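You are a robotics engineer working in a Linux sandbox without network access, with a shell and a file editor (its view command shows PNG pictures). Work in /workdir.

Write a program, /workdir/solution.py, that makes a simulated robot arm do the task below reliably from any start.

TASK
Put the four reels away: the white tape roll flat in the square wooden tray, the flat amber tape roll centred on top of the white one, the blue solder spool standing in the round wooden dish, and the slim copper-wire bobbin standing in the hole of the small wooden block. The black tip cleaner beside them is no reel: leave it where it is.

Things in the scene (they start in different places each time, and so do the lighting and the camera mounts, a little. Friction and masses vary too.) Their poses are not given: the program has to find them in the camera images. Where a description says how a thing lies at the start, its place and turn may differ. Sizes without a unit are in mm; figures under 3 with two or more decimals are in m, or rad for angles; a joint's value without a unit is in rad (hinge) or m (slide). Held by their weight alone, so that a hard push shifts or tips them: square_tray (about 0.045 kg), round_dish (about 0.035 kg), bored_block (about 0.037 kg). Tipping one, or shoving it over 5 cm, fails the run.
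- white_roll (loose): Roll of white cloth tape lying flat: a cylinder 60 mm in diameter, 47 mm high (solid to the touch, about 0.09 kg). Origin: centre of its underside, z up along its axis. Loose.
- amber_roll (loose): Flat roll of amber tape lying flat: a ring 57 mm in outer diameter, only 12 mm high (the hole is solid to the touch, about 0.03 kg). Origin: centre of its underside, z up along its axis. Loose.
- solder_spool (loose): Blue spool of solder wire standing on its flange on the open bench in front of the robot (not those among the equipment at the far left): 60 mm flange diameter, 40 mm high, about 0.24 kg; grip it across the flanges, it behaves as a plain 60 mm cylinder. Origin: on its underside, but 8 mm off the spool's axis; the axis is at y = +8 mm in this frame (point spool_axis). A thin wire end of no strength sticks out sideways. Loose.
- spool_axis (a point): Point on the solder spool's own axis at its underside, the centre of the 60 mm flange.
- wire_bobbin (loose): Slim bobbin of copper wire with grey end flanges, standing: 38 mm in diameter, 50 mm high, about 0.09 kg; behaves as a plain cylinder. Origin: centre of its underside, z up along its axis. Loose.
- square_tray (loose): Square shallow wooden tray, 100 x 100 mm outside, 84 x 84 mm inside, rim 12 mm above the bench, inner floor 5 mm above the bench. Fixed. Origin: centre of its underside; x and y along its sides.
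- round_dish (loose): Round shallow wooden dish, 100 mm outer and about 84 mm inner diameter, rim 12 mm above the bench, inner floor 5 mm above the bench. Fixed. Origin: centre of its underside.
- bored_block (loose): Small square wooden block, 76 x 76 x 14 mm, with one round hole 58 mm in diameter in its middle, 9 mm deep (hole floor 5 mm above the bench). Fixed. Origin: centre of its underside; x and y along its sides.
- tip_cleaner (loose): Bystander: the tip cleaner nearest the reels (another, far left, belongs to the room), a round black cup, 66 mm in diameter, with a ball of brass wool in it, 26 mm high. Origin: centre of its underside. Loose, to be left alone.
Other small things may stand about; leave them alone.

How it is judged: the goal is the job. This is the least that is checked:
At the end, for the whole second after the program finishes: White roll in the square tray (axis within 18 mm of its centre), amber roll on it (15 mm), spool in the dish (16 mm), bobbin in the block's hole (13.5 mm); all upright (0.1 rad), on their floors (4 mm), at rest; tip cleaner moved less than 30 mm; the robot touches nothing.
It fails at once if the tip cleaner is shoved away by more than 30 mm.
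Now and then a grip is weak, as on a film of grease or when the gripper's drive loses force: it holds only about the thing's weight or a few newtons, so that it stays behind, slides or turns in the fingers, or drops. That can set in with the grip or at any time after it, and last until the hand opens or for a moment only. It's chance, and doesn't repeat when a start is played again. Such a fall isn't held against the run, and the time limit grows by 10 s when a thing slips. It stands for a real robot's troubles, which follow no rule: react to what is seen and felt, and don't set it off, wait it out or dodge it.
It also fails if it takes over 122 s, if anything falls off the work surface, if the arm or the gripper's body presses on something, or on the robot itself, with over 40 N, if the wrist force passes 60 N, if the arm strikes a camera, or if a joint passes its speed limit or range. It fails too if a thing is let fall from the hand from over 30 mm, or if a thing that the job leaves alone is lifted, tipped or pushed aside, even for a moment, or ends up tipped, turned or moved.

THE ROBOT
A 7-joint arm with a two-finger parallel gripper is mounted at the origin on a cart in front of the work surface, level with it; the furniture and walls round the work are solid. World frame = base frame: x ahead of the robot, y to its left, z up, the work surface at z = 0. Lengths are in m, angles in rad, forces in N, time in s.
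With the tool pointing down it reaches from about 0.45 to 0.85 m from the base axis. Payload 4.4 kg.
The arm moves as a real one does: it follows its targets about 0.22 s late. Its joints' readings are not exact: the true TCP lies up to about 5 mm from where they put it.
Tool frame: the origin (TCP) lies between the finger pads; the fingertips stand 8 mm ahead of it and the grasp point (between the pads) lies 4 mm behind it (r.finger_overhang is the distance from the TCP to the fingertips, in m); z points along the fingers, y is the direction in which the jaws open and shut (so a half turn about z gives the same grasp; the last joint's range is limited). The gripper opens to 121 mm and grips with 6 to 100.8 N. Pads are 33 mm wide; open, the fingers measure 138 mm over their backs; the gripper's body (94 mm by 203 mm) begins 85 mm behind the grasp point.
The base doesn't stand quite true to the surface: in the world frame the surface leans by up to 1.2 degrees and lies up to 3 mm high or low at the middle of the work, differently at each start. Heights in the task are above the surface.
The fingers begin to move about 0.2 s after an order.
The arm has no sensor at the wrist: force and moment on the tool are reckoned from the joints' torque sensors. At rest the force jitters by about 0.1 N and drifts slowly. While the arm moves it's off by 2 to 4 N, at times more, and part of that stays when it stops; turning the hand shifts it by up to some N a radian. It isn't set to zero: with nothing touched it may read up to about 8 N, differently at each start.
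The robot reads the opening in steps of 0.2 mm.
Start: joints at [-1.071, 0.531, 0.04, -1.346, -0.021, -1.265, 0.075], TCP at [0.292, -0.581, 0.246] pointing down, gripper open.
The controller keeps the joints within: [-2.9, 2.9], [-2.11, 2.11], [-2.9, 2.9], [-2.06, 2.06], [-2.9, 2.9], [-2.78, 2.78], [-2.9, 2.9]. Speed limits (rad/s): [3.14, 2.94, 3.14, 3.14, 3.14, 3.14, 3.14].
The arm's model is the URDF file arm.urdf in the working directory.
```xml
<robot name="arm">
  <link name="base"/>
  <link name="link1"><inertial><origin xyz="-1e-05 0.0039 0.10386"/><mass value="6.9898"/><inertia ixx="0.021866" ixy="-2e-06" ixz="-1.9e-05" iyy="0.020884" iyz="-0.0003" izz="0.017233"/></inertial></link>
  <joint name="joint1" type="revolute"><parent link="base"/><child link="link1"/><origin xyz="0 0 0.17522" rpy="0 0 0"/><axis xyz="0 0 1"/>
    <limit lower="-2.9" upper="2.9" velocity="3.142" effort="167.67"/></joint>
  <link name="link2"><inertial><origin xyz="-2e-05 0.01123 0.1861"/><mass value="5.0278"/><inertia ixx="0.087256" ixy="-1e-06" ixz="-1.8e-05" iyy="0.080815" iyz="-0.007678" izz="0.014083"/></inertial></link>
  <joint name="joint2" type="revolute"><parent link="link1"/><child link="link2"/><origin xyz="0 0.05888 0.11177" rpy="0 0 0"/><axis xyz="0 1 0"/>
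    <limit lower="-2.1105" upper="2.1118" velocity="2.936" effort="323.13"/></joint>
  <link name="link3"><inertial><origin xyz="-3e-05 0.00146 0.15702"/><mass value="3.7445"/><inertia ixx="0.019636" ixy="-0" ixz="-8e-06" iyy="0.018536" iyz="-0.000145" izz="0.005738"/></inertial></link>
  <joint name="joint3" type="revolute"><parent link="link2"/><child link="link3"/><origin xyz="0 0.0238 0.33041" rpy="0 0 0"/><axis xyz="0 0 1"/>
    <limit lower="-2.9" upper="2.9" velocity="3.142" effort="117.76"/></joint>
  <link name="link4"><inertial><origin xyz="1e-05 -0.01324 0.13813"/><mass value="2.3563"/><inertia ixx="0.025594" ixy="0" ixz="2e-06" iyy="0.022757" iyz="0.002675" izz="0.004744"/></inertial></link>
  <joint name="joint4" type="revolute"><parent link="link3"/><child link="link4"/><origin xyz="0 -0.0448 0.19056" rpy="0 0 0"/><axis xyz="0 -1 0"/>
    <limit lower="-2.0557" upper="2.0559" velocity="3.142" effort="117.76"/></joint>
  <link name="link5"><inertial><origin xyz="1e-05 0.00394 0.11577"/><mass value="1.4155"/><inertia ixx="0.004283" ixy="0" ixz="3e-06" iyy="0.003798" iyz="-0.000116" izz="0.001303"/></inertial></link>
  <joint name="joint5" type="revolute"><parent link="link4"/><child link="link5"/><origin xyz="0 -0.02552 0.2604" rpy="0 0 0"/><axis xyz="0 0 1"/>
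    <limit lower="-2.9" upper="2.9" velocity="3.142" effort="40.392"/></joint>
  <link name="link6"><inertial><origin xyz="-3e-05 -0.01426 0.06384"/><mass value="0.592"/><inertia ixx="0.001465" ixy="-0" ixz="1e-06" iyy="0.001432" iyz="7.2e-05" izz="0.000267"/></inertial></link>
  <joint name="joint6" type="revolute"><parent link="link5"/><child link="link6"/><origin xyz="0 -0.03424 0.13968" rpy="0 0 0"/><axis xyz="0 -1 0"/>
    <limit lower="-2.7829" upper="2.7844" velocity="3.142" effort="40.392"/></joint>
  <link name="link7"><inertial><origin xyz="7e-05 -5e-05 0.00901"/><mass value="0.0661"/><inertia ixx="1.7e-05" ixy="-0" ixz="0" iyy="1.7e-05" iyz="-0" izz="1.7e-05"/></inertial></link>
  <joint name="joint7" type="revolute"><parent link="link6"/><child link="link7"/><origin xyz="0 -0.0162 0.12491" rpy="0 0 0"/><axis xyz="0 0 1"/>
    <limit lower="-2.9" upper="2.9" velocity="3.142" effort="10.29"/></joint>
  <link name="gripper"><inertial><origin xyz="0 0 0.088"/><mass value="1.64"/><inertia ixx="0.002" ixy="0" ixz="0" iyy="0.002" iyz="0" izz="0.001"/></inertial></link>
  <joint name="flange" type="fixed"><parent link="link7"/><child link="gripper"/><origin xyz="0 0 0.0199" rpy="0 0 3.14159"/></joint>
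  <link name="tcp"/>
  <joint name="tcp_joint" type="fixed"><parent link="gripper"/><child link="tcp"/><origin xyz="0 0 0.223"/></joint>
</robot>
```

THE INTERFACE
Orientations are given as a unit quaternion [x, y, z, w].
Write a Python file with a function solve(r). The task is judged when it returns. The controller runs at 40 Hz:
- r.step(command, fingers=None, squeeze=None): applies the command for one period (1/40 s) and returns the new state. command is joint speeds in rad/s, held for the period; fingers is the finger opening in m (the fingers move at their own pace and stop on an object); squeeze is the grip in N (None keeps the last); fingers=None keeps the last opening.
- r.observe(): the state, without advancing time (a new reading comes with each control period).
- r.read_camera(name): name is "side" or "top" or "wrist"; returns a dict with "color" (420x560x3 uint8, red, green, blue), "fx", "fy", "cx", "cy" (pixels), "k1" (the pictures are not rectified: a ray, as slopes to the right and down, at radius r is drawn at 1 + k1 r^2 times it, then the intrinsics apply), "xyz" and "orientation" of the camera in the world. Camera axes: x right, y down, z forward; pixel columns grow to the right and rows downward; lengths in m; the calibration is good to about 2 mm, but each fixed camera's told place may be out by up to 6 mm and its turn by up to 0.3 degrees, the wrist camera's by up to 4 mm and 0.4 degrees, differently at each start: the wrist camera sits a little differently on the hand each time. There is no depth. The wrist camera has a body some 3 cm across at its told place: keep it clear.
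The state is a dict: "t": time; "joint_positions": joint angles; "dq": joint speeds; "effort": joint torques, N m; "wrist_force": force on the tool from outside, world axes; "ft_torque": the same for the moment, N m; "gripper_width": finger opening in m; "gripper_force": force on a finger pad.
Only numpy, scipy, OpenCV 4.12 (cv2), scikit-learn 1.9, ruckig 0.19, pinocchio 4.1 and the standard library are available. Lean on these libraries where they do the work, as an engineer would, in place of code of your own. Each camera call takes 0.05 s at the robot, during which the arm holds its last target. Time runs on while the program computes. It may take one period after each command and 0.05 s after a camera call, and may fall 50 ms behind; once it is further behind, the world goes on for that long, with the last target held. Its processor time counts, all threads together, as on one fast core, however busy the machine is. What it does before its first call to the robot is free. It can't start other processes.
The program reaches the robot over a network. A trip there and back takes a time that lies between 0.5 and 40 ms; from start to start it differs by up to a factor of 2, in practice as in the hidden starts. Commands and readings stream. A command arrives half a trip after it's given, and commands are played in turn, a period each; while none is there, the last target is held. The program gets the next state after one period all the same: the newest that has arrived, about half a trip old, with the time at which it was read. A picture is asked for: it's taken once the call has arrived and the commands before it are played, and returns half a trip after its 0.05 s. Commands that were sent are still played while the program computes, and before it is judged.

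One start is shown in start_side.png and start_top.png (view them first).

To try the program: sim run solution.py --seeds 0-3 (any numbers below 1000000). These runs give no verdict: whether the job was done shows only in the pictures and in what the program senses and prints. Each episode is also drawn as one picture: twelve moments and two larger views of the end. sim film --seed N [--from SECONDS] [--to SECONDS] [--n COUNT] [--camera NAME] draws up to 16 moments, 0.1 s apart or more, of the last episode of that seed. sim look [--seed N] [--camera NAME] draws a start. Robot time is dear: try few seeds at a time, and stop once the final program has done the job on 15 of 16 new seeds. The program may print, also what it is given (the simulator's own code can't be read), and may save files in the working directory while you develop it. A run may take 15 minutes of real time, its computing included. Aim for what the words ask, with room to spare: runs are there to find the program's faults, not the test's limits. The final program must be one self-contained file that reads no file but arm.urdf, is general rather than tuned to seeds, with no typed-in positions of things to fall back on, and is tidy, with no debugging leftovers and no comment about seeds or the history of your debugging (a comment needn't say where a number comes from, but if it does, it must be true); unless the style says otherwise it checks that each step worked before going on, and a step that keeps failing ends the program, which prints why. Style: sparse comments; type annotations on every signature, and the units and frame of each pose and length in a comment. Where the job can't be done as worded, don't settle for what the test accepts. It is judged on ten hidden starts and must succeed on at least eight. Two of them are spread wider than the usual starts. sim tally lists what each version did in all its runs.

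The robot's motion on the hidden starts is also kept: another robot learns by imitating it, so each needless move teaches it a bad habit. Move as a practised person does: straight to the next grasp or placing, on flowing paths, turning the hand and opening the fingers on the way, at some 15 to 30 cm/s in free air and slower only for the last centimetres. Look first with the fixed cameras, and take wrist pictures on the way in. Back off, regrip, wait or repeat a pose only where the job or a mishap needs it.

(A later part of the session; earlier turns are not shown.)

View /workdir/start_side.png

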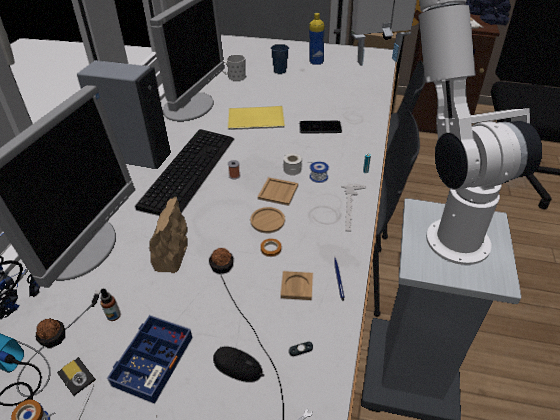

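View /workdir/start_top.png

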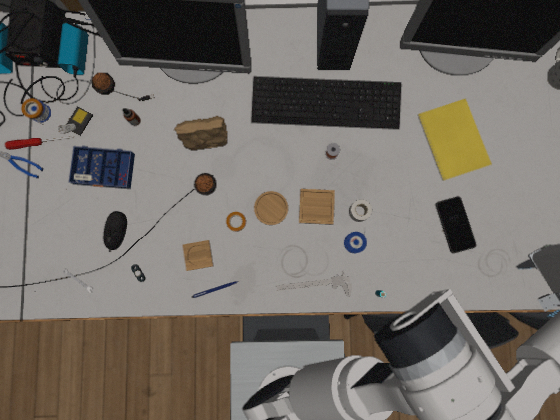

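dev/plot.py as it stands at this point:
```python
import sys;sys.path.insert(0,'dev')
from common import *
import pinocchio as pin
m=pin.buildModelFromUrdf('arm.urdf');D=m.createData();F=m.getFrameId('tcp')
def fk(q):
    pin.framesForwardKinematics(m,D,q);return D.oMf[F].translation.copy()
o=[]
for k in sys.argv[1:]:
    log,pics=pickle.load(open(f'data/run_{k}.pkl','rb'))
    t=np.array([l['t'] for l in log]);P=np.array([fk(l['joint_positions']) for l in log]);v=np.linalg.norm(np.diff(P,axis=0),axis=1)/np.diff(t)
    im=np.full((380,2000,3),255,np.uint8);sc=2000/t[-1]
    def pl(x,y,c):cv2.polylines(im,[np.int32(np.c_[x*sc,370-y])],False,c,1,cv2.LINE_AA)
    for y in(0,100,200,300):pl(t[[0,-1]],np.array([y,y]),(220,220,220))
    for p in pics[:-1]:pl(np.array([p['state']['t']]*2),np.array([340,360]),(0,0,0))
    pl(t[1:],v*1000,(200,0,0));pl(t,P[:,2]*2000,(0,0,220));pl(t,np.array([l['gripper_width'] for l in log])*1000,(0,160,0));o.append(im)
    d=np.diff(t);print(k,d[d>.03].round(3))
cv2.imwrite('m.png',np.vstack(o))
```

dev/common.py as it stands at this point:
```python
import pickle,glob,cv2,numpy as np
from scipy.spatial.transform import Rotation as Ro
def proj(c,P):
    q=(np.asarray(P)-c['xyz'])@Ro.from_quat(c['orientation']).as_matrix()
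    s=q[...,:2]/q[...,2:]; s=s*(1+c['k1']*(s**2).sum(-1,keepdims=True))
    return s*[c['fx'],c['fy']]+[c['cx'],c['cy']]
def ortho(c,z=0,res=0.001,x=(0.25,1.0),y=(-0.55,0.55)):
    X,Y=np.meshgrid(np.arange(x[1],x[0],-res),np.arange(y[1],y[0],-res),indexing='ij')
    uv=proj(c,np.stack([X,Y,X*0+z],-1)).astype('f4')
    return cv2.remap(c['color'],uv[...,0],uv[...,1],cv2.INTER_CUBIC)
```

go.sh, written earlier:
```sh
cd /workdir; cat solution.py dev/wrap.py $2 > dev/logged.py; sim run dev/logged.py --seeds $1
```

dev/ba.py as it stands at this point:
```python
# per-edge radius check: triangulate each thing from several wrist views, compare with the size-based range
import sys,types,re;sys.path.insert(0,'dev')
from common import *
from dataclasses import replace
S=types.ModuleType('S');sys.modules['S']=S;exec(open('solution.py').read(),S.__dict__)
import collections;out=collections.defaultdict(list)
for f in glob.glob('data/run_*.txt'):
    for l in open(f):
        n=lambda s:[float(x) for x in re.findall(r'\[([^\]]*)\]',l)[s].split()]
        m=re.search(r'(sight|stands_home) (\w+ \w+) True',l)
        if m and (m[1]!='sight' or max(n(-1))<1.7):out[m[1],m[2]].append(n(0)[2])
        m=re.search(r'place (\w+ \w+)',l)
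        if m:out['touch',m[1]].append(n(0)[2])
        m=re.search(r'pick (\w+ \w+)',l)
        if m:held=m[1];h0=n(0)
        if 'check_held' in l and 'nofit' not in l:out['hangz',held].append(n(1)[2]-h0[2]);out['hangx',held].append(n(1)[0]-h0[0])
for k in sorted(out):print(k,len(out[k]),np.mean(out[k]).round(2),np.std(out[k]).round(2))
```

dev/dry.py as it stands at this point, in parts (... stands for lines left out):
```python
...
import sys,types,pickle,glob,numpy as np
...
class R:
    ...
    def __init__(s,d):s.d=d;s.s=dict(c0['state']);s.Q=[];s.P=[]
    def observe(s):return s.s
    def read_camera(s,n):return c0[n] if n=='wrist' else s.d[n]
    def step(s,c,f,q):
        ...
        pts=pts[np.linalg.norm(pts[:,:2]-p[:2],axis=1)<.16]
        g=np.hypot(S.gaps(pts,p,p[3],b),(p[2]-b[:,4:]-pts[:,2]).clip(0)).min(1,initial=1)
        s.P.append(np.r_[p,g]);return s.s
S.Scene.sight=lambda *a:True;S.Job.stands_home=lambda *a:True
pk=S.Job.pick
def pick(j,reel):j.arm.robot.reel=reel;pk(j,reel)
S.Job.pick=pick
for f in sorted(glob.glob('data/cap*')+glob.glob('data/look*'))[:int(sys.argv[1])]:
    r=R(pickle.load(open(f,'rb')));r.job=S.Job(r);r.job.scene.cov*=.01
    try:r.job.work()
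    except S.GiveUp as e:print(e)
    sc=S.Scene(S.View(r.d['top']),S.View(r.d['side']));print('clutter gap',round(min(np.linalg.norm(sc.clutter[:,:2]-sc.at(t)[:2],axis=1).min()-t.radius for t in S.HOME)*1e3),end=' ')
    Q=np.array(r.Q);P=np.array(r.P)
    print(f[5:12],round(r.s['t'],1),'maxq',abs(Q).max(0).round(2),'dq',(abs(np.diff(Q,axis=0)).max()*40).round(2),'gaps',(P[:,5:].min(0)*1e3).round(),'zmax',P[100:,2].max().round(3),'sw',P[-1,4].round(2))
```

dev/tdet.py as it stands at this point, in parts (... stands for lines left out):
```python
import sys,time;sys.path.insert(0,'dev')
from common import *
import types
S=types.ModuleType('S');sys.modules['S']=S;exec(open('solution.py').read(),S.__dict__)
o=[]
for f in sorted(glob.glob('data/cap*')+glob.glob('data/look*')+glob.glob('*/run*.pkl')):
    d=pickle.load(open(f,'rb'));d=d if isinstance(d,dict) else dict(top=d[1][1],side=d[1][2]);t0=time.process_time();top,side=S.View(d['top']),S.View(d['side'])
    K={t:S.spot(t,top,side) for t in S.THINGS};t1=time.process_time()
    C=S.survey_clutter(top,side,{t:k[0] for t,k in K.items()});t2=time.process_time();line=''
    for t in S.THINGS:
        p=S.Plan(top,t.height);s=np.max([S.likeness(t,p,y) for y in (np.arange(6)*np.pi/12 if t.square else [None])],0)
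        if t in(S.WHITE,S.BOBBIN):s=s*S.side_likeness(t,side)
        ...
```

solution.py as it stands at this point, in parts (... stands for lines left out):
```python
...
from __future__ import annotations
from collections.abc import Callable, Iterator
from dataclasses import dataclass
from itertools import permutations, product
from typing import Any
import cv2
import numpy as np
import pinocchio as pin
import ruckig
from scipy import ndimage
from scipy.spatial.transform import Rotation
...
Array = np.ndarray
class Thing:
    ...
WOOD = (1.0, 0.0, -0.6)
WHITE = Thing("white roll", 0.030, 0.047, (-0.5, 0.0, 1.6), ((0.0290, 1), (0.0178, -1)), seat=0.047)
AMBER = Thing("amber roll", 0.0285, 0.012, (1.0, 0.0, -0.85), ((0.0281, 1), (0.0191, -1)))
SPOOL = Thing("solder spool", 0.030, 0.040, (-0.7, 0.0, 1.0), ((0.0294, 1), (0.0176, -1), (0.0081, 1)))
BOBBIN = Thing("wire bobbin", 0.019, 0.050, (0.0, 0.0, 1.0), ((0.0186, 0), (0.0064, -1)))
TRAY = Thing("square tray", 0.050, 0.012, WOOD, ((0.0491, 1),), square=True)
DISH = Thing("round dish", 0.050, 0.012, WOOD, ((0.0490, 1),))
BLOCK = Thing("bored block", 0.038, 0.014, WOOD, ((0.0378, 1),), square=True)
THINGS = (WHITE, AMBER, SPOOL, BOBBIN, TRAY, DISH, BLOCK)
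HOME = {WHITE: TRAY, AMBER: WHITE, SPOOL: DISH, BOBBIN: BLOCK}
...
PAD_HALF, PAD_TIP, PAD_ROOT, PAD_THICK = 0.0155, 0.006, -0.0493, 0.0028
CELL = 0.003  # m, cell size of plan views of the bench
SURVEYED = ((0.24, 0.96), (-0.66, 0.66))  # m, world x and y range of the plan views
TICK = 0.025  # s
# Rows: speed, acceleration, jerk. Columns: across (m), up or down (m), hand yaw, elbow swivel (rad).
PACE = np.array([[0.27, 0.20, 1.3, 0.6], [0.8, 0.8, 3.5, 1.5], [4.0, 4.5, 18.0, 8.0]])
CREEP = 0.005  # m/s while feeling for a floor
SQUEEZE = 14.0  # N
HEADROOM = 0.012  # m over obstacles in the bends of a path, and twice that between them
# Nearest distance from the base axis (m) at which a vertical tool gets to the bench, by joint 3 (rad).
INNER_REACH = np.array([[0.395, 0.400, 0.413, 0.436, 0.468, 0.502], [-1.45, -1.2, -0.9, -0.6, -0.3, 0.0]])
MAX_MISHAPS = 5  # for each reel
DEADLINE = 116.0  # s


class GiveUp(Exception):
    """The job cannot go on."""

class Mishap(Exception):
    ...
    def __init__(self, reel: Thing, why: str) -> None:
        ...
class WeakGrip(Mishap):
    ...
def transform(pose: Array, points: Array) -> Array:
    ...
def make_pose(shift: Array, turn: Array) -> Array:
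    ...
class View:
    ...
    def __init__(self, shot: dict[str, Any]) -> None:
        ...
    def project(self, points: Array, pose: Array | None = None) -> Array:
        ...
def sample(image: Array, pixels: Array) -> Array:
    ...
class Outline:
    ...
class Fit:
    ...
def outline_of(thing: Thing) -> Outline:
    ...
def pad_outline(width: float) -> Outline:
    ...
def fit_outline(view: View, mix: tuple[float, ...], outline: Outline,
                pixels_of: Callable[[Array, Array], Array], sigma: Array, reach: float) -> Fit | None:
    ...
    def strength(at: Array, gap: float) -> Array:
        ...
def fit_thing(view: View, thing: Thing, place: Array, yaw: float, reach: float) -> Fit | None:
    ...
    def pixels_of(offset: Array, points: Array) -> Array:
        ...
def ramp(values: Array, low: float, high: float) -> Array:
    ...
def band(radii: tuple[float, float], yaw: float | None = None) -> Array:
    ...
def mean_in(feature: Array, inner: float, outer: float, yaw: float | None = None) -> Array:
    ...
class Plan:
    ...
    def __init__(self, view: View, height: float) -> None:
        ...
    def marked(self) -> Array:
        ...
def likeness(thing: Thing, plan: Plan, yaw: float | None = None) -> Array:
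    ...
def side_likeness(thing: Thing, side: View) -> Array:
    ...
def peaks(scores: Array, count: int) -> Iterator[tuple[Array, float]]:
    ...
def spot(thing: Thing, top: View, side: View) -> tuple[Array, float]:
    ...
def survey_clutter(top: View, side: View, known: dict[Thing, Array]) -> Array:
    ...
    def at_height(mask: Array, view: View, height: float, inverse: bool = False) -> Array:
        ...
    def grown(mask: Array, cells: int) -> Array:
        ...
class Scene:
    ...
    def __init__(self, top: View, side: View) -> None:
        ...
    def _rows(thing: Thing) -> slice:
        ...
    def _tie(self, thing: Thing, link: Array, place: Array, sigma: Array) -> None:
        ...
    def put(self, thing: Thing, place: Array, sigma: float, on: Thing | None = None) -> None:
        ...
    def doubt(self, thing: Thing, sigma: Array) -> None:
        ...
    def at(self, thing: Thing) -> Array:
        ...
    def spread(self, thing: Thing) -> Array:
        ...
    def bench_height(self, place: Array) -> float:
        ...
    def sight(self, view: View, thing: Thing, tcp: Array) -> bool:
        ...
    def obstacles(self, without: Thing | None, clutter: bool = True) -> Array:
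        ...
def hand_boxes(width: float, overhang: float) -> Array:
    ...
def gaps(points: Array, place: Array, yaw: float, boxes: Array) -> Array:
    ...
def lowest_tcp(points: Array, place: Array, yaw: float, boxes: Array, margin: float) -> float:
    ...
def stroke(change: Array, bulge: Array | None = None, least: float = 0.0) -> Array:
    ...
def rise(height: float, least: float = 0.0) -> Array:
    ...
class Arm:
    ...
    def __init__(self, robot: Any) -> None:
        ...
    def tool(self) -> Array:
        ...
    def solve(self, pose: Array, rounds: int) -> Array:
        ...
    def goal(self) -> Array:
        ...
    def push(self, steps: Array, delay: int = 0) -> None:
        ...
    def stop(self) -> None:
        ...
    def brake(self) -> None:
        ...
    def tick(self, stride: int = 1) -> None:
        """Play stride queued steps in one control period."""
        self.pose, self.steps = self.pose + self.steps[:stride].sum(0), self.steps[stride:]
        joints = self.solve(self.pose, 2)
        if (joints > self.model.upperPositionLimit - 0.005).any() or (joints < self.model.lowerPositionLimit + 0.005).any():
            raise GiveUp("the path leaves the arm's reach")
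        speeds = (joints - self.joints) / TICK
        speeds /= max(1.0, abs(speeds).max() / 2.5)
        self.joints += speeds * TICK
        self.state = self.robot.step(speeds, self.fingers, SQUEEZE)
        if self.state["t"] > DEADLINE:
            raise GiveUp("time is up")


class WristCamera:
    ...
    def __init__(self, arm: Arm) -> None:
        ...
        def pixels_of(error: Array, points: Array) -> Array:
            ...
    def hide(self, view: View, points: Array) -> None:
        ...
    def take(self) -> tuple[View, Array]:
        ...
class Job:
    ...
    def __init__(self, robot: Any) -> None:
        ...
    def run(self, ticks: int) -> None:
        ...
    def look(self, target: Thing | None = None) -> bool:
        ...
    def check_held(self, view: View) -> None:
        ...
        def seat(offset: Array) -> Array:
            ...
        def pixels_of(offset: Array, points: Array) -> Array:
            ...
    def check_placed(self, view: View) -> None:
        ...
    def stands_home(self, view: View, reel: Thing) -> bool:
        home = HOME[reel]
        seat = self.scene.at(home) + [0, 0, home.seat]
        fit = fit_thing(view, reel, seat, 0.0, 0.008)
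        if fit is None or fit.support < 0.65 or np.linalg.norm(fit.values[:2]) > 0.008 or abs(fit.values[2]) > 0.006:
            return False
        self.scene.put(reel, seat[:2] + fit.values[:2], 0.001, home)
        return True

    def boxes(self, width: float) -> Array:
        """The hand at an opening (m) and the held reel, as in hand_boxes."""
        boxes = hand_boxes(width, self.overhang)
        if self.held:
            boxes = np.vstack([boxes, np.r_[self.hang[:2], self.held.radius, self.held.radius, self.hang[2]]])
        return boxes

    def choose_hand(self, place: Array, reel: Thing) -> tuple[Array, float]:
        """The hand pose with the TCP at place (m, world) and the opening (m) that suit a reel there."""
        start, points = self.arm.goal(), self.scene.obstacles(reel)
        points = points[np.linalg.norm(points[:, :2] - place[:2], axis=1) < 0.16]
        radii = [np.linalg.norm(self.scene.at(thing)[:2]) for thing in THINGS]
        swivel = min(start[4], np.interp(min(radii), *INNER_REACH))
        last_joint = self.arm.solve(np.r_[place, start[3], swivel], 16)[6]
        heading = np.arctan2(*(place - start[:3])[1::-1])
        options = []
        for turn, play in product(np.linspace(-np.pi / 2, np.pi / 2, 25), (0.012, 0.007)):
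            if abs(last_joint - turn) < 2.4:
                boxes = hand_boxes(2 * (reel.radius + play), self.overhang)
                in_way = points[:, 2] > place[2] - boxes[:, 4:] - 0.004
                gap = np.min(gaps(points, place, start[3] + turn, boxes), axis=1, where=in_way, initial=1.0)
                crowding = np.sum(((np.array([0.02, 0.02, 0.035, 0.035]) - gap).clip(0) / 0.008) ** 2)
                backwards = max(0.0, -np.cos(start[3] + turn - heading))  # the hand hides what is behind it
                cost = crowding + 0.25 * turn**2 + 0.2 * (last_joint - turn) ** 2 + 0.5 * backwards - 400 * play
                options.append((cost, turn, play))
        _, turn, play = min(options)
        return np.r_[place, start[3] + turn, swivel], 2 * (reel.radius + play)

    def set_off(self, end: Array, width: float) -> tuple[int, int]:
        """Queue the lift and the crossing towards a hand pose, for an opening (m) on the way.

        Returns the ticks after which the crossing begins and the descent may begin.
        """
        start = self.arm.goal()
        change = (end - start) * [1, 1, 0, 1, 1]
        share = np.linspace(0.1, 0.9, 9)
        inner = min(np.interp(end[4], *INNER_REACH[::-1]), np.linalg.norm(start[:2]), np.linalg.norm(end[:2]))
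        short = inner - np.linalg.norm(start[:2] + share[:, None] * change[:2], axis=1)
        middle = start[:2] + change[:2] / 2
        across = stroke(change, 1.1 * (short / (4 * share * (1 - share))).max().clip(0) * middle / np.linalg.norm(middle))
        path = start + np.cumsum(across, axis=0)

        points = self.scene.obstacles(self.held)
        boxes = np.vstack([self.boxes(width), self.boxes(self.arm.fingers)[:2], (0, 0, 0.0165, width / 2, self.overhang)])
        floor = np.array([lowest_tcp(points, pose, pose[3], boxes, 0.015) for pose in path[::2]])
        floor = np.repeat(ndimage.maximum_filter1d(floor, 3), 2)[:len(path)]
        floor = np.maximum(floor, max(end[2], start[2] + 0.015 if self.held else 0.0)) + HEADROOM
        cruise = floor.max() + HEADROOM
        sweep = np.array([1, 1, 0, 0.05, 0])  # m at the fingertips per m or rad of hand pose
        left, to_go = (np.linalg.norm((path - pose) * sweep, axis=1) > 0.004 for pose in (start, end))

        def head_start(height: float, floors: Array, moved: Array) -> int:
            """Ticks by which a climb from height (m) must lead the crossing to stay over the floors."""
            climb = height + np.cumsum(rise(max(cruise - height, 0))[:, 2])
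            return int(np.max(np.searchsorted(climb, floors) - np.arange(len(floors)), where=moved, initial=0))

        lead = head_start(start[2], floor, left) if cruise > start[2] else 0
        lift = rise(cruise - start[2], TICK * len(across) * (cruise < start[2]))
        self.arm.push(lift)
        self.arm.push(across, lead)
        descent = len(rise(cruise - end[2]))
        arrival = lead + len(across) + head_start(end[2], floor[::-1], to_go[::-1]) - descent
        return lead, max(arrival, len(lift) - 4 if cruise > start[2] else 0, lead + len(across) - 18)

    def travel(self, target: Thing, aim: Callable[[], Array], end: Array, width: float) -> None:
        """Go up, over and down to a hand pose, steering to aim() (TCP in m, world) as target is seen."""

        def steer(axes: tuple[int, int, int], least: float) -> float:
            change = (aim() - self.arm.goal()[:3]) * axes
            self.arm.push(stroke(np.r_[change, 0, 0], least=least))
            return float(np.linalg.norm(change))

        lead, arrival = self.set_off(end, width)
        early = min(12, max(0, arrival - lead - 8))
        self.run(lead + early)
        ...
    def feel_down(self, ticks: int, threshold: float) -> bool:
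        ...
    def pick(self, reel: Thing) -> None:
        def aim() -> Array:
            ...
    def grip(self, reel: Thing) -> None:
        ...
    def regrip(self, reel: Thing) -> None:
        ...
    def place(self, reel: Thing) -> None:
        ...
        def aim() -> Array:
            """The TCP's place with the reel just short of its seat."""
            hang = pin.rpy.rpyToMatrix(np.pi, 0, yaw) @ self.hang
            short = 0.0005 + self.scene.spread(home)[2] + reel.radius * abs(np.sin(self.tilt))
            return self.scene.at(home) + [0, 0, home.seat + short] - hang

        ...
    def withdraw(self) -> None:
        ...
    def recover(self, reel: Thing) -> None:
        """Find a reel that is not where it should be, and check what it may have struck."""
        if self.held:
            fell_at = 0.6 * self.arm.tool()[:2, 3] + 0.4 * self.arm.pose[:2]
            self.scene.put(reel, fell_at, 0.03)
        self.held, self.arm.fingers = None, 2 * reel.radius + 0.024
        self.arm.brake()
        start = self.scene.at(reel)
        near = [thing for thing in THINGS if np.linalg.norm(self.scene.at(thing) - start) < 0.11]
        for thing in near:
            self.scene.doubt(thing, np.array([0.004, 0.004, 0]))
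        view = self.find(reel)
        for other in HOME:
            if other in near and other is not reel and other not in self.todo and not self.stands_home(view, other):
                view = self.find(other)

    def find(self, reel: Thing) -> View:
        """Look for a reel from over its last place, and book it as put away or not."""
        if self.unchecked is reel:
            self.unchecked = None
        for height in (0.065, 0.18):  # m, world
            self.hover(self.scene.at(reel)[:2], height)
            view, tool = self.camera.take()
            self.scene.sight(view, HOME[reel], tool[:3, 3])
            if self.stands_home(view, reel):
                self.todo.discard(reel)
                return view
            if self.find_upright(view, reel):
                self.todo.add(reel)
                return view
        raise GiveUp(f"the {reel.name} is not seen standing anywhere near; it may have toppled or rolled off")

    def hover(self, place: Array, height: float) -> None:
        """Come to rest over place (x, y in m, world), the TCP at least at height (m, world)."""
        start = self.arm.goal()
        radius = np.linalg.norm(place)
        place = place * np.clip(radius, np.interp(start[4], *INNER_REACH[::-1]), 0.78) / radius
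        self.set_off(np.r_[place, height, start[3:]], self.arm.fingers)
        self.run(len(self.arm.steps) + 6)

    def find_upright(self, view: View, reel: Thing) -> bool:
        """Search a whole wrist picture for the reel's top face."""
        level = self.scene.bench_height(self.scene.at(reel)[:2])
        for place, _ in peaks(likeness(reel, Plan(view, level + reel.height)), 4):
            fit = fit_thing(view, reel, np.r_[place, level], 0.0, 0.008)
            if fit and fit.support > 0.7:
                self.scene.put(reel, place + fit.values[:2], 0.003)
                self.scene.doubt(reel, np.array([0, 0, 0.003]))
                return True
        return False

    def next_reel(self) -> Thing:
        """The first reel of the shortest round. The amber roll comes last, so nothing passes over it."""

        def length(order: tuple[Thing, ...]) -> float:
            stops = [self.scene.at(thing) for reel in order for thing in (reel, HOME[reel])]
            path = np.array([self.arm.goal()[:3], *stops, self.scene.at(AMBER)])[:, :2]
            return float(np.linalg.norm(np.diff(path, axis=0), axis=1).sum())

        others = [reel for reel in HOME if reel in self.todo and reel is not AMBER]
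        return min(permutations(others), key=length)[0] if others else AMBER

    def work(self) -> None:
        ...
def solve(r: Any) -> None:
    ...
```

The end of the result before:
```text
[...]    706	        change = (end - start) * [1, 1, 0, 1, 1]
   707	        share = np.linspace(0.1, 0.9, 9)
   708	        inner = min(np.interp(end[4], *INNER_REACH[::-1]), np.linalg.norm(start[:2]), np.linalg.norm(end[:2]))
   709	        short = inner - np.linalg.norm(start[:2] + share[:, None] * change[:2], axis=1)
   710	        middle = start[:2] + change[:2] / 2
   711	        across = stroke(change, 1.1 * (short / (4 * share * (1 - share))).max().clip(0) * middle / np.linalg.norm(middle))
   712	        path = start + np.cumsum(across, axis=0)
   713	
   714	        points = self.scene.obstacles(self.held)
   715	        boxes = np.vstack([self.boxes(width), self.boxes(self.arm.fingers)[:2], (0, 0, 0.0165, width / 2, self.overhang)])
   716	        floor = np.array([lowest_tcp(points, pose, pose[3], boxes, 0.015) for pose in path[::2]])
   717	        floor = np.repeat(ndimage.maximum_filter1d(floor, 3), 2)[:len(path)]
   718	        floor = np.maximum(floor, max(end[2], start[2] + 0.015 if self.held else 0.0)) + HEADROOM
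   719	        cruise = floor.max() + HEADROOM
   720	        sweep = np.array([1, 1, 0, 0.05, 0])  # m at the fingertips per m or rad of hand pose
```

```bash
cd /workdir; python3 - <<'E'
s=open('solution.py').read()
def rep(a,b):
    global s
    assert s.count(a)==1,(s.count(a),a)
    s=s.replace(a,b)
def between(a,b,new):
    global s
    i=s.index(a);j=s.index(b,i);s=s[:i]+new+s[j:]
rep('''        radii = [np.linalg.norm(self.scene.at(thing)[:2]) for thing in THINGS]
        swivel = min(start[4], np.interp(min(radii), *INNER_REACH))
''','''        swivel = self.swivel()
''')
rep('''    def choose_hand(''','''    def swivel(self) -> float:
        """Joint 3 (rad): the elbow swings out as far as the thing nearest the base needs, and stays."""
        nearest = min(np.linalg.norm(self.scene.at(thing)[:2]) for thing in THINGS)
        return min(self.arm.goal()[4], np.interp(nearest, *INNER_REACH))

    def choose_hand(''')
rep("stroke(np.r_[change, 0, 0], least=least)","stroke(np.r_[change, 0, self.swivel() - self.arm.goal()[4]], least=least)")
rep('''        def steer(axes: tuple[int, int, int], least: float) -> float:
''','''        def steer(axes: tuple[int, int, int], least: float) -> float:
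            """Blend in a correction along some world axes over least s; returns its length (m)."""
''')
rep('''        if fit is None or fit.support < 0.65 or np.linalg.norm(fit.values[:2]) > 0.008 or abs(fit.values[2]) > 0.006:
''','''        if fit is None or fit.support < 0.65 or max(np.hypot(*fit.values[:2]), abs(fit.values[2])) > CENTRED:
''')
rep("MAX_MISHAPS = 5","CENTRED = 0.008  # m, how far from the middle of its seat a reel may be left\nMAX_MISHAPS = 5")
rep('''            if other in near and other is not reel and other not in self.todo and not self.stands_home(view, other):
''','''            covered = other is WHITE and AMBER not in self.todo
            if other in near and other not in self.todo | {reel} and not covered and not self.stands_home(view, other):
''')
between("    def find_upright","    def next_reel",'''    def find_upright(self, view: View, reel: Thing, on: Thing | None) -> bool:
        """Search a whole wrist picture for a reel that stands on a thing, or at about bench level."""
        level = self.scene.at(on)[2] + on.seat if on else self.scene.bench_height(self.scene.at(reel)[:2])
        for place, _ in peaks(likeness(reel, Plan(view, level + reel.height)), 4):
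            fit = fit_thing(view, reel, np.r_[place, level], 0.0, 0.008)
            if fit and fit.support > 0.7 and abs(fit.values[2]) < 0.02:
                self.scene.put(reel, place + fit.values[:2], 0.003, on)
                self.scene.doubt(reel, np.array([0, 0, 0.003]))
                return True
        return False

''')
rep("            if self.find_upright(view, reel):","            if self.find_upright(view, reel, None) or reel is AMBER and self.find_upright(view, reel, WHITE):")
rep('''        if (joints > self.model.upperPositionLimit - 0.005).any() or (joints < self.model.lowerPositionLimit + 0.005).any():
''','''        if min(*(self.model.upperPositionLimit - joints), *(joints - self.model.lowerPositionLimit)) < 0.005:
''')
rep('''        across = stroke(change, 1.1 * (short / (4 * share * (1 - share))).max().clip(0) * middle / np.linalg.norm(middle))
''','''        bulge = 1.1 * (short / (4 * share * (1 - share))).max().clip(0)  # m, keeps the path within reach
        across = stroke(change, bulge * middle / np.linalg.norm(middle))
''')
rep('''        boxes = np.vstack([self.boxes(width), self.boxes(self.arm.fingers)[:2], (0, 0, 0.0165, width / 2, self.overhang)])
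''','''        jaws = (0, 0, 0.0165, max(width, self.arm.fingers) / 2 + 0.009, self.overhang)
        boxes = np.vstack([self.boxes(width), jaws])
''')
open('solution.py','w').write(s)
E
awk 'length>120{print FILENAME":"FNR}' solution.py; OPENBLAS_NUM_THREADS=1 python3 dev/dry.py 2 && { mv data/run_* old/; sh dev/go.sh 100-105; python3 dev/ba.py; grep -E "stands|find|feel_down False.*" data/run_*.txt | grep -v feel_down | cut -c10-; python3 dev/plot.py $(ls data/run_*.pkl | sed 's/.*run_//;s/.pkl//') >/dev/null; }
```

View /workdir/m.png

```text
clutter gap 52 cap_0_8 20.3 maxq [1.34 1.04 0.61 2.   0.64 1.26 0.49] dq 1.72 gaps [ 8.  8. 40. 75.] zmax 0.143 sw -0.61
clutter gap 75 cap_1_1 22.6 maxq [1.07 0.96 0.5  2.   0.51 1.26 0.7 ] dq 1.39 gaps [ 8.  8. 39. 60.] zmax 0.143 sw -0.5
seed 100: ran (25.97 s, 0.62 s of it while the program computed)
  peaks (forces smoothed over 0.04 s; joint_speed as a share of its limit): {'wrist_N': 18.68, 'joint_speed': 0.23}
  printed:
    All four reels are put away.
    key 55992
seed 101: ran (31.0 s, 1.4 s of it while the program computed)
  peaks (forces smoothed over 0.04 s; joint_speed as a share of its limit): {'wrist_N': 11.01, 'joint_speed': 0.22}
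  printed:
    22.9 s, amber roll: the grip is weak
    All four reels are put away.
    key 23024
seed 102: ran (27.58 s, 1.48 s of it while the program computed)
  peaks (forces smoothed over 0.04 s; joint_speed as a share of its limit): {'wrist_N': 14.71, 'joint_speed': 0.22}
  printed:
    All four reels are put away.
    key 76324
seed 103: ran (27.59 s, 0.53 s of it while the program computed)
  peaks (forces smoothed over 0.04 s; joint_speed as a share of its limit): {'wrist_N': 14.05, 'joint_speed': 0.29}
  printed:
    All four reels are put away.
    key 43850
seed 104: ran (24.71 s, 0.83 s of it while the program computed)
  peaks (forces smoothed over 0.04 s; joint_speed as a share of its limit): {'wrist_N': 17.54, 'joint_speed': 0.22}
  printed:
    All four reels are put away.
    key 59200
seed 105: ran (25.54 s, 0.47 s of it while the program computed)
  peaks (forces smoothed over 0.04 s; joint_speed as a share of its limit): {'wrist_N': 13.93, 'joint_speed': 0.2}
  printed:
    All four reels are put away.
    key 72381
seed 100 drawn, picture: /workdir/pics/film_23_100.png
seed 101 drawn, picture: /workdir/pics/film_23_101.png
seed 102 drawn, picture: /workdir/pics/film_23_102.png
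seed 103 drawn, picture: /workdir/pics/film_23_103.png
seed 104 drawn, picture: /workdir/pics/film_23_104.png
seed 105 drawn, picture: /workdir/pics/film_23_105.png
6 run
('hangx', 'amber roll') 18 0.88 0.44
('hangx', 'solder spool') 18 0.74 0.31
('hangx', 'white roll') 18 1.16 0.35
('hangx', 'wire bobbin') 18 0.78 0.19
('hangz', 'amber roll') 18 -1.28 1.12
('hangz', 'solder spool') 18 -1.22 0.71
('hangz', 'white roll') 18 -0.99 0.37
('hangz', 'wire bobbin') 18 -0.75 1.05
('sight', 'amber roll') 20 0.09 2.91
('sight', 'bored block') 13 1.05 1.88
('sight', 'round dish') 8 -0.4 1.01
('sight', 'solder spool') 12 0.22 0.74
('sight', 'square tray') 29 0.39 1.42
('sight', 'white roll') 50 -0.14 2.02
('sight', 'wire bobbin') 11 0.45 0.96
('stands_home', 'amber roll') 6 0.82 0.6
('stands_home', 'solder spool') 6 1.23 1.68
('stands_home', 'white roll') 6 1.18 0.46
('stands_home', 'wire bobbin') 6 -1.08 2.48
('touch', 'amber roll') 6 0.23 0.24
('touch', 'solder spool') 6 1.32 1.11
('touch', 'white roll') 6 0.63 0.34
('touch', 'wire bobbin') 6 1.38 1.06
23024.txt:8.46 p9 stands_home white roll True [ 0.4 -0.2  0.5  0. ] 0.98
23024.txt:13.67 p15 stands_home solder spool True [ 0.5 -0.7  0.4  0. ] 0.98
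23024.txt:19.92 p22 stands_home wire bobbin True [-0.4  0.7 -3.4  0. ] 0.93
23024.txt:29.35 p28 stands_home amber roll True [ 0.6 -0.1 -0.1  0. ] 0.99
43850.txt:10.34 p10 stands_home solder spool True [-0.2 -0.   0.5  0. ] 0.97
43850.txt:15.05 p16 stands_home wire bobbin True [-0.8  0.9 -3.   0. ] 0.92
43850.txt:20.21 p22 stands_home white roll True [-0.1  0.   1.  -0. ] 0.94
43850.txt:25.94 p28 stands_home amber roll True [-0.6  0.5  0.9 -0. ] 0.93
55992.txt:7.86 p9 stands_home solder spool True [ 0.6  0.2  4.9 -0. ] 0.97
55992.txt:13.61 p15 stands_home white roll True [ 0.3  0.3  1.6 -0. ] 0.95
55992.txt:18.46 p21 stands_home wire bobbin True [-0.7 -0.1  0.   0. ] 0.96
55992.txt:24.33 p27 stands_home amber roll True [ 0.5 -0.1  1.9 -0. ] 0.98
59200.txt:7.28 p9 stands_home white roll True [ 0.2 -0.5  0.9 -0. ] 0.98
59200.txt:12.44 p15 stands_home wire bobbin True [-0.2  0.7 -1.1  0. ] 0.74
59200.txt:17.02 p21 stands_home solder spool True [ 0.4  0.1 -0.1  0. ] 0.99
59200.txt:23.06 p27 stands_home amber roll True [ 0.6  0.5  0.8 -0. ] 0.96
72381.txt:7.62 p9 stands_home solder spool True [ 0.9 -0.4  1.2  0. ] 0.98
72381.txt:12.54 p15 stands_home wire bobbin True [-0.5 -1.1 -2.8  0. ] 0.99
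72381.txt:18.03 p21 stands_home white roll True [ 0.5 -0.2  1.2 -0. ] 0.98
72381.txt:23.88 p27 stands_home amber roll True [ 0.3 -0.3  0.9 -0. ] 0.96
76324.txt:8.69 p9 stands_home wire bobbin True [ 0.8 -0.1  3.8 -0. ] 0.74
76324.txt:14.43 p15 stands_home solder spool True [ 0.7 -0.   0.5  0. ] 0.98
76324.txt:19.32 p21 stands_home white roll True [ 0.6  0.1  1.9 -0. ] 0.98
76324.txt:25.89 p27 stands_home amber roll True [ 0.1 -0.4  0.5 -0. ] 0.99
```

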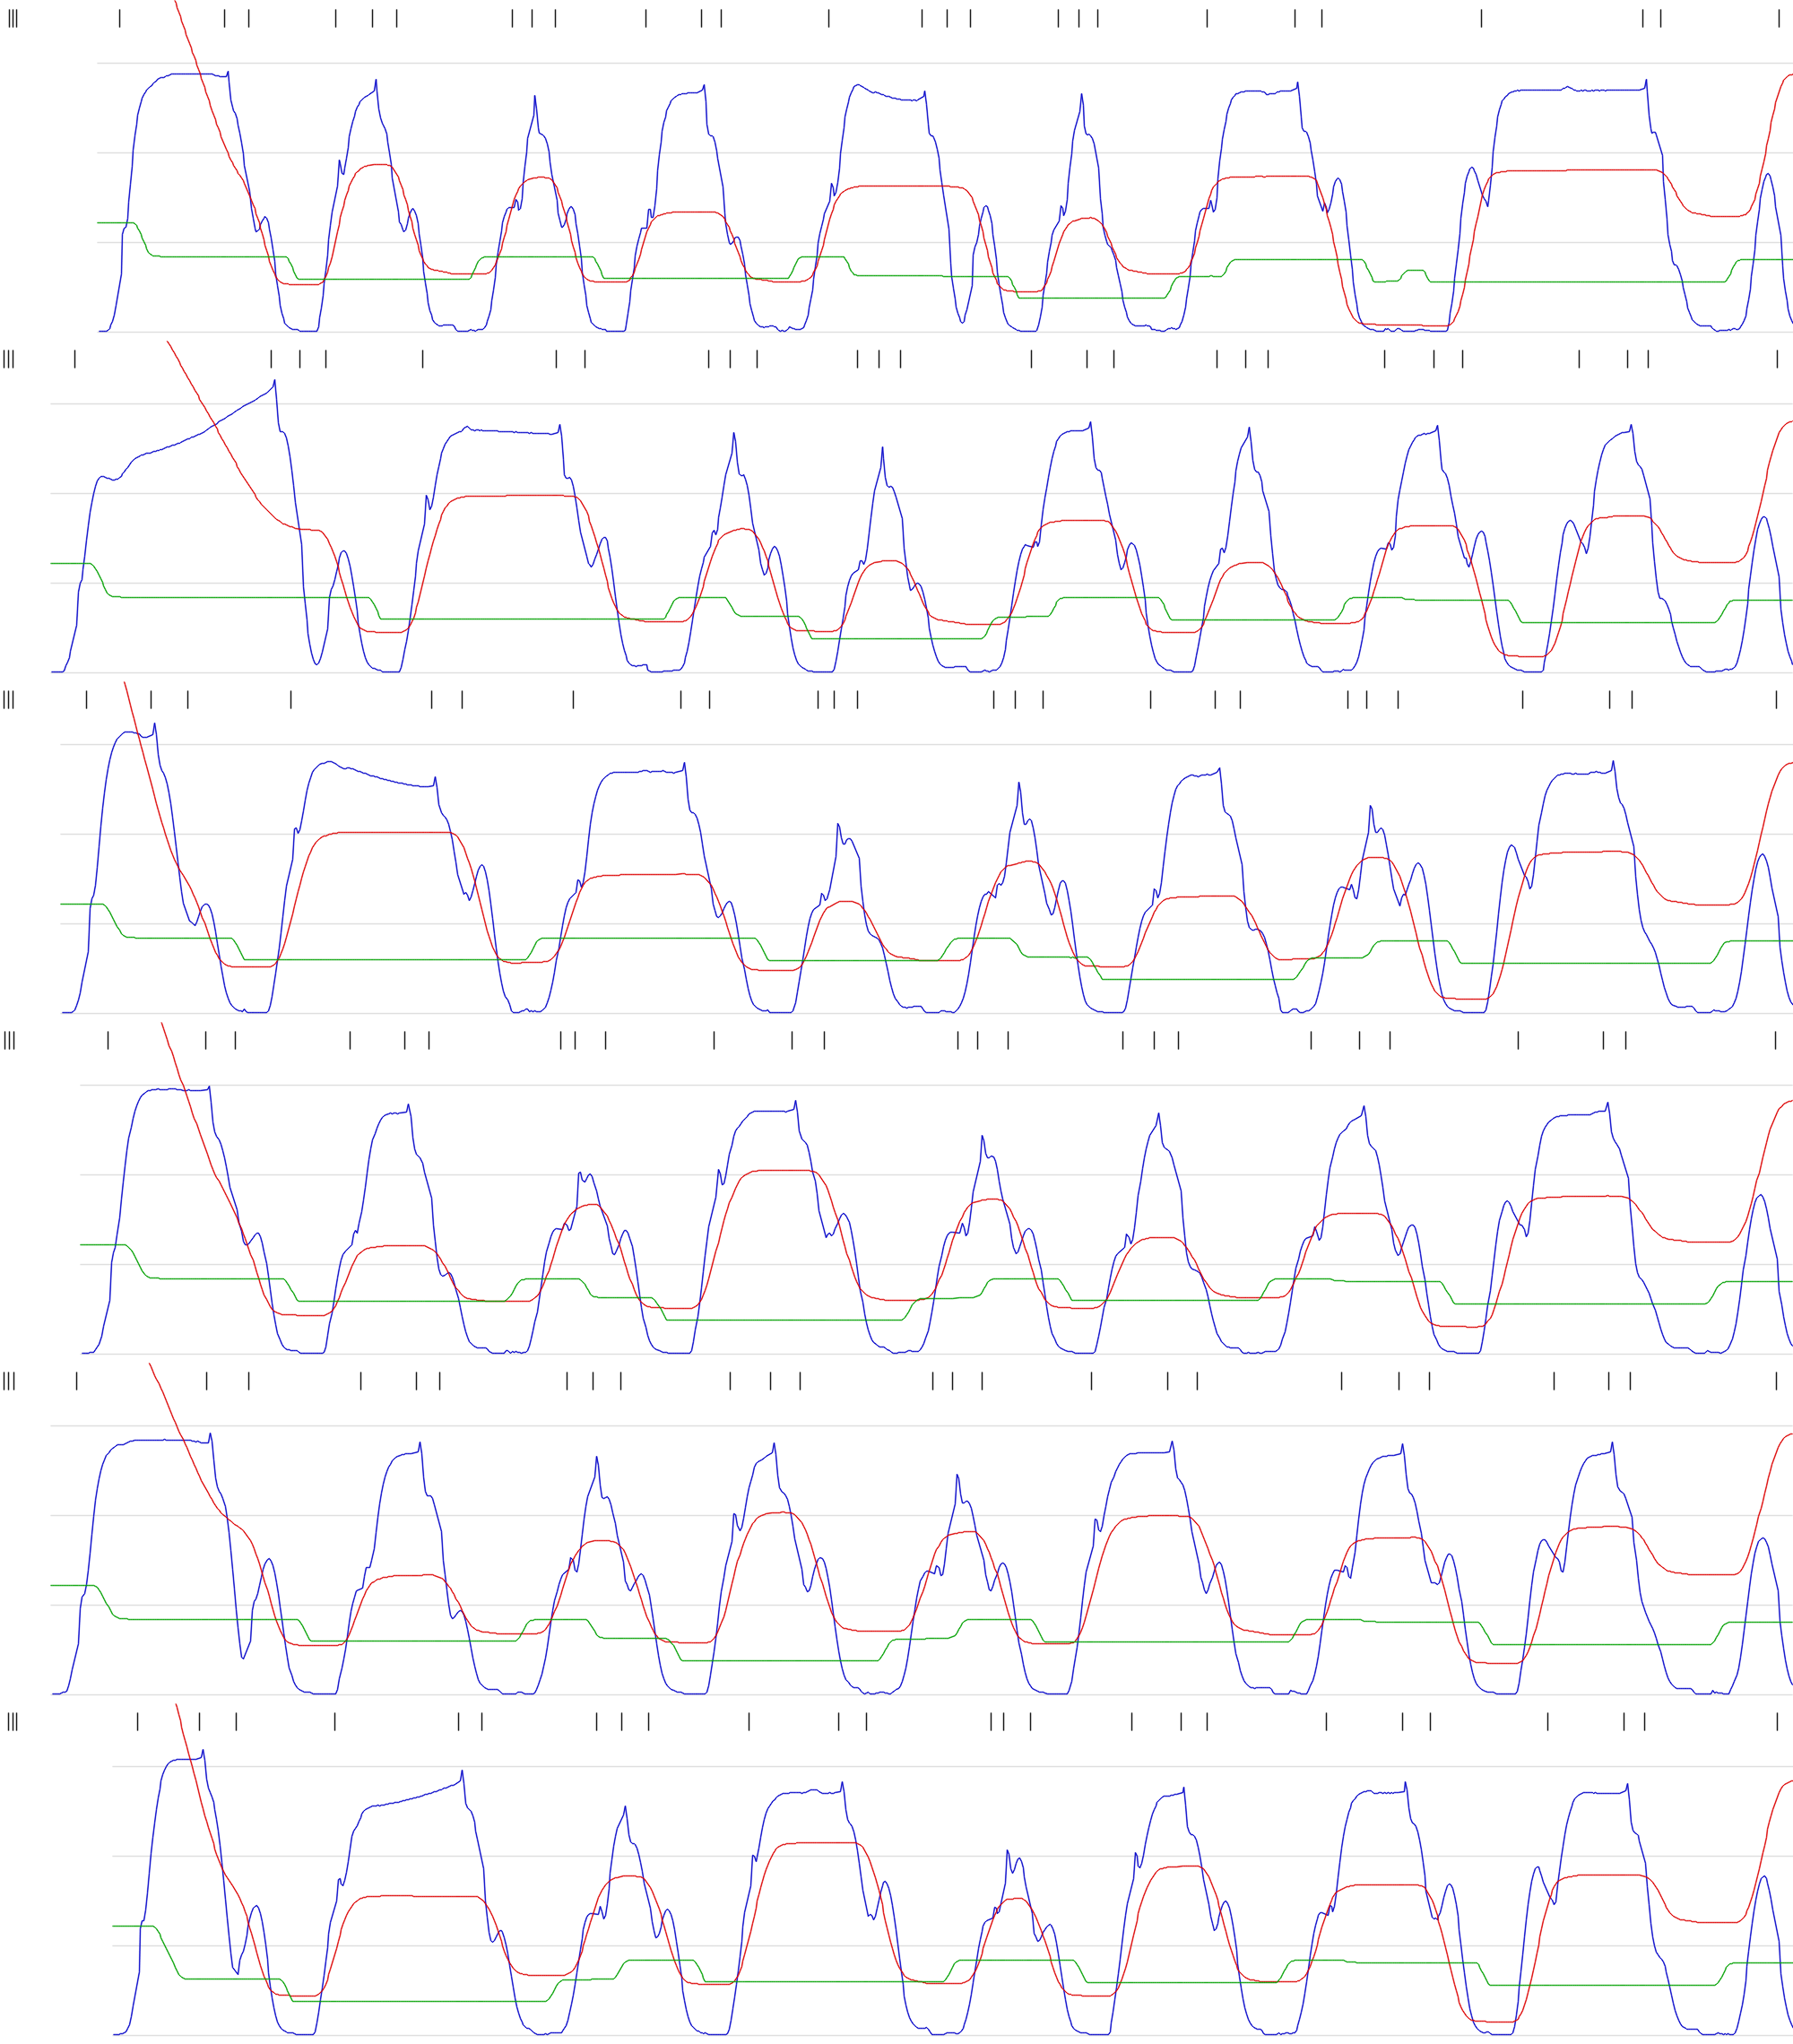

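```bash
cd /workdir; export OPENBLAS_NUM_THREADS=1; sed -i 's/short = 0.0005 + self.scene.spread(home)\[2\]/short = 0.0012 + self.scene.spread(home)[2]/' solution.py
grep "sight amber" data/run_*.txt | python3 -c "
import sys,re
for l in sys.stdin:
    v=[float(x) for x in re.findall(r'\[([^\]]*)\]',l)[0].split()]
    if abs(v[2])>3.5:print(l.strip())"; grep -E "p[5-9] " data/run_55992.txt | grep -E "spool|dish|held|feel"
cat > dev/stress.py <<'E'
import sys,types;sys.path.insert(0,'dev')
from common import *
S=types.ModuleType('S');sys.modules['S']=S;exec(open('solution.py').read(),S.__dict__)
rng=np.random.default_rng(int(sys.argv[1]));bad=0;n=0
for f in sorted(glob.glob('data/cap*')+glob.glob('data/look*')+glob.glob('*/run*.pkl'))[int(sys.argv[1])::3]:
    d=pickle.load(open(f,'rb'));d=d if isinstance(d,dict) else dict(top=d[1][1],side=d[1][2])
    K={t:S.spot(t,S.View(d['top']),S.View(d['side']))[0] for t in S.THINGS}
    for k in range(2):
        V=[];par=[]
        for c in(d['top'],d['side']):
            g,ga,hz=rng.uniform(.6,1.3),rng.uniform(.8,1.2),rng.uniform(0,.1);par.append(np.round([g,ga,hz],2))
            im=((c['color']/255)**ga*(1-hz)+hz)*g*rng.uniform(.9,1.1,3)*np.linspace(1-(s:=rng.uniform(-.1,.1)),1+s,560)[:,None]*255+rng.normal(0,2,(420,560,3))
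            V.append(S.View(dict(c,color=im.clip(0,255).astype('u1'))))
        for t in S.THINGS:
            n+=1
            try:e=np.linalg.norm(S.spot(t,*V)[0]-K[t])
            except S.GiveUp:e=9
            if e>.007:bad+=1;print(f,t.name,round(e,3),par)
print(bad,n)
E
cat > dev/wide.py <<'E'
import sys;sys.argv=['',0]
exec(open('dev/dry.py').read().split("for f in sorted")[0])
rng=np.random.default_rng(0);d=c0;top,side=S.View(d['top']),S.View(d['side'])
cl=S.Scene(top,side).clutter;S.survey_clutter=lambda *a:cl
for k in range(40):
    P={}
    while len(P)<7:
        t=S.THINGS[len(P)];r_,a=rng.choice([rng.uniform(.395,.42),rng.uniform(.4,.82)],p=[.2,.8]),rng.uniform(-1,1);p=r_*np.array([np.cos(a),np.sin(a)]);R_=t.radius*(1.3 if t.square else 1)
        if p[0]>.29 and np.linalg.norm(cl[:,:2]-p,axis=1).min()>R_+.025 and all(np.linalg.norm(p-q)>R_+u.radius*(1.3 if u.square else 1)+.018 for u,q in P.items()):P[t]=p
    S.spot=lambda t,*a:(P[t],0.)
    r=R(d);r.job=S.Job(r);r.job.scene.cov*=.01;msg=''
    try:r.job.work()
    except S.GiveUp as e:msg=e
    Q=np.array(r.Q);A=np.array(r.P);rr=[np.linalg.norm(p) for p in P.values()]
    print(k,round(r.s['t'],1),np.round([min(rr),max(rr)],3),abs(Q).max(0).round(2),(abs(np.diff(Q,axis=0)).max()*40).round(2),(A[:,5:].min(0)*1e3).round(),msg)
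E
for i in 0 1 2; do python3 dev/stress.py $i > s$i.txt & done; python3 dev/wide.py; wait; cat s?.txt; rm s?.txt
```

```text
data/run_55992.txt:5.92 p7   sight amber roll True [ 0.9 -0.2 -6.8  0. ] 0.75 [638.2  79.1  -4.6] [2.  2.  1.8]
data/run_55992.txt:9.72 p11   sight amber roll True [ 2.3 -8.4  8.8 -0. ] 0.93 [638.4  76.2  -4.1] [1.1 1.2 1.1]
data/run_55992.txt:16.65 p19   sight amber roll True [ 0.9  4.5 -6.4  0. ] 0.73 [638.5  77.   -4.4] [1.  1.1 1. ]
data/run_55992.txt:18.46 p21   sight amber roll True [-0.5 -0.6  4.   0. ] 1.0 [638.5  77.3  -4.4] [0.8 0.8 0.9]
data/run_55992.txt:18.72 p22   sight amber roll True [ 1.1 -1.5 -4.   0. ] 0.82 [638.6  77.1  -4.7] [0.7 0.8 0.9]
2.58 p5   sight solder spool True [-0.3 -1.3  1.5  0. ] 0.94 [ 3.665e+02 -2.768e+02 -3.000e-01] [1.1 1.1 1.7]
2.95 p5 feel_down False [ 367.2 -276.3   34. ]
3.25 p5 feel_down False [ 367.3 -277.1   25.7]
3.42 p5 pick solder spool [-1.1 -0.  26.1] 0.05904 14.0
3.42 p5 choose_hand solder spool [ 529.9  270.3   37.3 -188.6 -385.6] 0.08399999999999999
3.98 p6 check_held [ -0.9   0.   -1.7 -36.8] 0.99 [-0.1  0.  23.6] -0.0
5.92 p7 check_held [ -1.5   0.1   0.6 -29.8] 0.99 [-0.   0.  23.4] -0.0
5.92 p7   sight round dish True [ 0.9  0.1 -5.3  0. ] 0.81 [529.9 270.2  -3.1] [1.9 1.9 2.7]
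6.33 p8 check_held [ -1.7   0.    0.9 -31.4] 0.99 [-0.   0.  23.4] -0.0
6.33 p8   sight round dish True [-0.5 -1.2 -4.9  0. ] 0.98 [530.  269.6  -4.8] [1.2 1.2 1.7]
6.67 p8 feel_down False [530.5 269.4  46. ]
6.83 p8 feel_down False [529.8 269.5  31.5]
6.97 p8 feel_down True [530.6 270.   28. ]
7.25 p8 place solder spool underside-seat [0.8 0.7 3.7]
7.86 p9 stands_home solder spool True [ 0.6  0.2  4.9 -0. ] 0.97
0 20.7 [0.452 0.793] [1.31 1.11 0.45 2.   0.48 1.26 0.37] 1.23 [  8.   8.  55. 155.] 
1 26.7 [0.405 0.763] [1.5  1.31 1.08 2.   1.13 1.39 0.75] 1.48 [  8.   8.  64. 153.] 
2 26.4 [0.409 0.803] [1.51 1.32 0.99 2.   1.05 1.49 1.25] 1.93 [  8.   8.  20. 116.] 
3 22.1 [0.408 0.751] [1.52 1.27 1.02 2.   1.13 1.36 0.48] 1.56 [  8.   8.  64. 152.] 
4 19.1 [0.417 0.646] [1.07 1.06 0.84 2.   0.96 1.26 0.67] 1.34 [  8.   8.  38. 105.] 
5 19.1 [0.445 0.646] [1.13 0.9  0.51 2.   0.55 1.26 0.69] 1.63 [  8.   8.  51. 147.] 
6 18.6 [0.409 0.642] [1.09 1.14 0.98 2.   1.09 1.26 0.63] 2.5 [  8.   8.  55. 150.] 
7 19.1 [0.412 0.595] [1.41 1.05 0.92 2.   0.98 1.26 0.46] 1.47 [  8.   8.  48. 150.] 
8 20.5 [0.404 0.659] [1.53 1.22 1.11 2.   1.16 1.36 0.89] 1.49 [  8.   8.  59. 146.] 
9 21.8 [0.405 0.709] [1.58 1.28 1.08 2.   1.14 1.37 0.52] 1.6 [  8.   8.  54. 160.] 
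10 22.9 [0.407 0.631] [1.37 1.17 1.05 2.   1.1  1.26 0.79] 1.52 [  8.   8.  64. 147.] 
11 20.1 [0.4   0.724] [1.35 1.32 1.2  2.01 1.28 1.41 0.93] 1.53 [  8.   8.  51. 101.] 
12 20.1 [0.397 0.757] [1.07 1.43 1.35 2.01 1.39 1.51 0.49] 1.59 [ 8.  8. 17. 75.] 
13 21.6 [0.396 0.718] [1.38 1.43 1.4  2.   1.39 1.52 0.7 ] 1.65 [  8.   8.  38. 156.] 
14 21.4 [0.41  0.695] [1.07 1.17 0.96 2.   1.04 1.34 0.71] 1.33 [  8.   8.  62. 160.] 
15 20.3 [0.411 0.674] [1.37 1.15 0.94 2.   1.   1.26 0.55] 1.63 [  8.   8.  64. 150.] 
16 28.7 [0.403 0.816] [1.55 1.37 1.13 2.   1.18 1.5  0.96] 1.5 [  8.   8.  39. 121.] 
17 26.7 [0.458 0.766] [1.31 1.04 0.39 2.   0.44 1.26 0.59] 1.45 [  8.   8.  64. 153.] 
18 23.3 [0.436 0.807] [1.26 1.19 0.6  2.   0.7  1.46 1.64] 2.08 [ 8.  8.  8. 70.] 
19 20.0 [0.414 0.589] [1.09 1.02 0.89 2.   0.96 1.26 0.67] 1.85 [  8.   8.  52. 148.] 
20 21.8 [0.418 0.678] [1.45 1.09 0.83 2.   0.93 1.26 0.81] 1.34 [  8.   8.  58. 119.] 
21 19.1 [0.405 0.743] [1.07 1.31 1.08 2.   1.11 1.37 0.71] 2.5 [  8.   8.  63. 160.] 
22 21.7 [0.413 0.707] [1.44 1.17 0.9  2.   1.02 1.26 0.71] 2.07 [  8.   8.  48. 160.] 
23 19.8 [0.401 0.643] [1.16 1.25 1.17 2.   1.23 1.3  0.62] 1.82 [  8.   8.  56. 158.] 
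24 23.2 [0.399 0.698] [1.49 1.33 1.25 2.01 1.32 1.41 0.61] 1.41 [  8.   8.  64. 160.] 
25 21.3 [0.398 0.584] [1.26 1.31 1.31 2.   1.36 1.39 0.63] 1.3 [  8.   8.  54. 149.] 
26 19.6 [0.41  0.697] [1.49 1.18 0.97 2.   1.03 1.26 0.59] 1.87 [ 8.  8. 34. 72.] 
27 21.3 [0.406 0.755] [1.42 1.29 1.06 2.   1.1  1.37 0.58] 1.79 [  8.   8.  60. 158.] 
28 18.8 [0.408 0.621] [1.23 1.14 1.01 2.   1.12 1.26 0.37] 1.59 [  8.   8.  58. 159.] 
29 22.7 [0.454 0.81 ] [1.19 1.14 0.44 2.   0.5  1.29 0.64] 1.52 [ 8.  8. 59. 90.] 
30 19.5 [0.412 0.703] [1.21 1.17 0.92 2.   0.98 1.26 1.11] 1.79 [ 8.  8. 33. 70.] 
31 20.0 [0.4   0.778] [1.25 1.37 1.2  2.   1.24 1.47 0.72] 1.63 [  8.   8.  54. 145.] 
32 21.9 [0.417 0.68 ] [1.5  1.11 0.85 2.   0.91 1.26 1.42] 1.93 [ 8.  8. 34. 80.] 
33 22.5 [0.417 0.728] [1.14 1.17 0.85 2.   0.9  1.26 0.51] 1.3 [  8.   8.  54. 138.] 
34 21.6 [0.404 0.728] [1.27 1.28 1.11 2.   1.18 1.36 0.65] 1.55 [  8.   8.  64. 160.] 
35 22.9 [0.399 0.799] [1.5  1.41 1.24 2.   1.27 1.51 0.78] 1.43 [  8.   8.  61. 160.] 
36 21.5 [0.405 0.655] [1.48 1.21 1.09 2.   1.16 1.27 0.84] 1.27 [ 8.  8. 44. 79.] 
37 21.9 [0.443 0.723] [1.32 1.02 0.54 2.   0.62 1.26 0.98] 1.71 [  8.   8.  36. 154.] 
38 20.0 [0.412 0.706] [1.49 1.17 0.93 2.   0.98 1.34 0.86] 1.61 [ 8.  8. 54. 74.] 
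39 20.1 [0.414 0.654] [1.23 1.12 0.89 2.   0.95 1.26 1.3 ] 1.92 [  8.   8.  50. 136.] 
0 210
0 210
0 196
```

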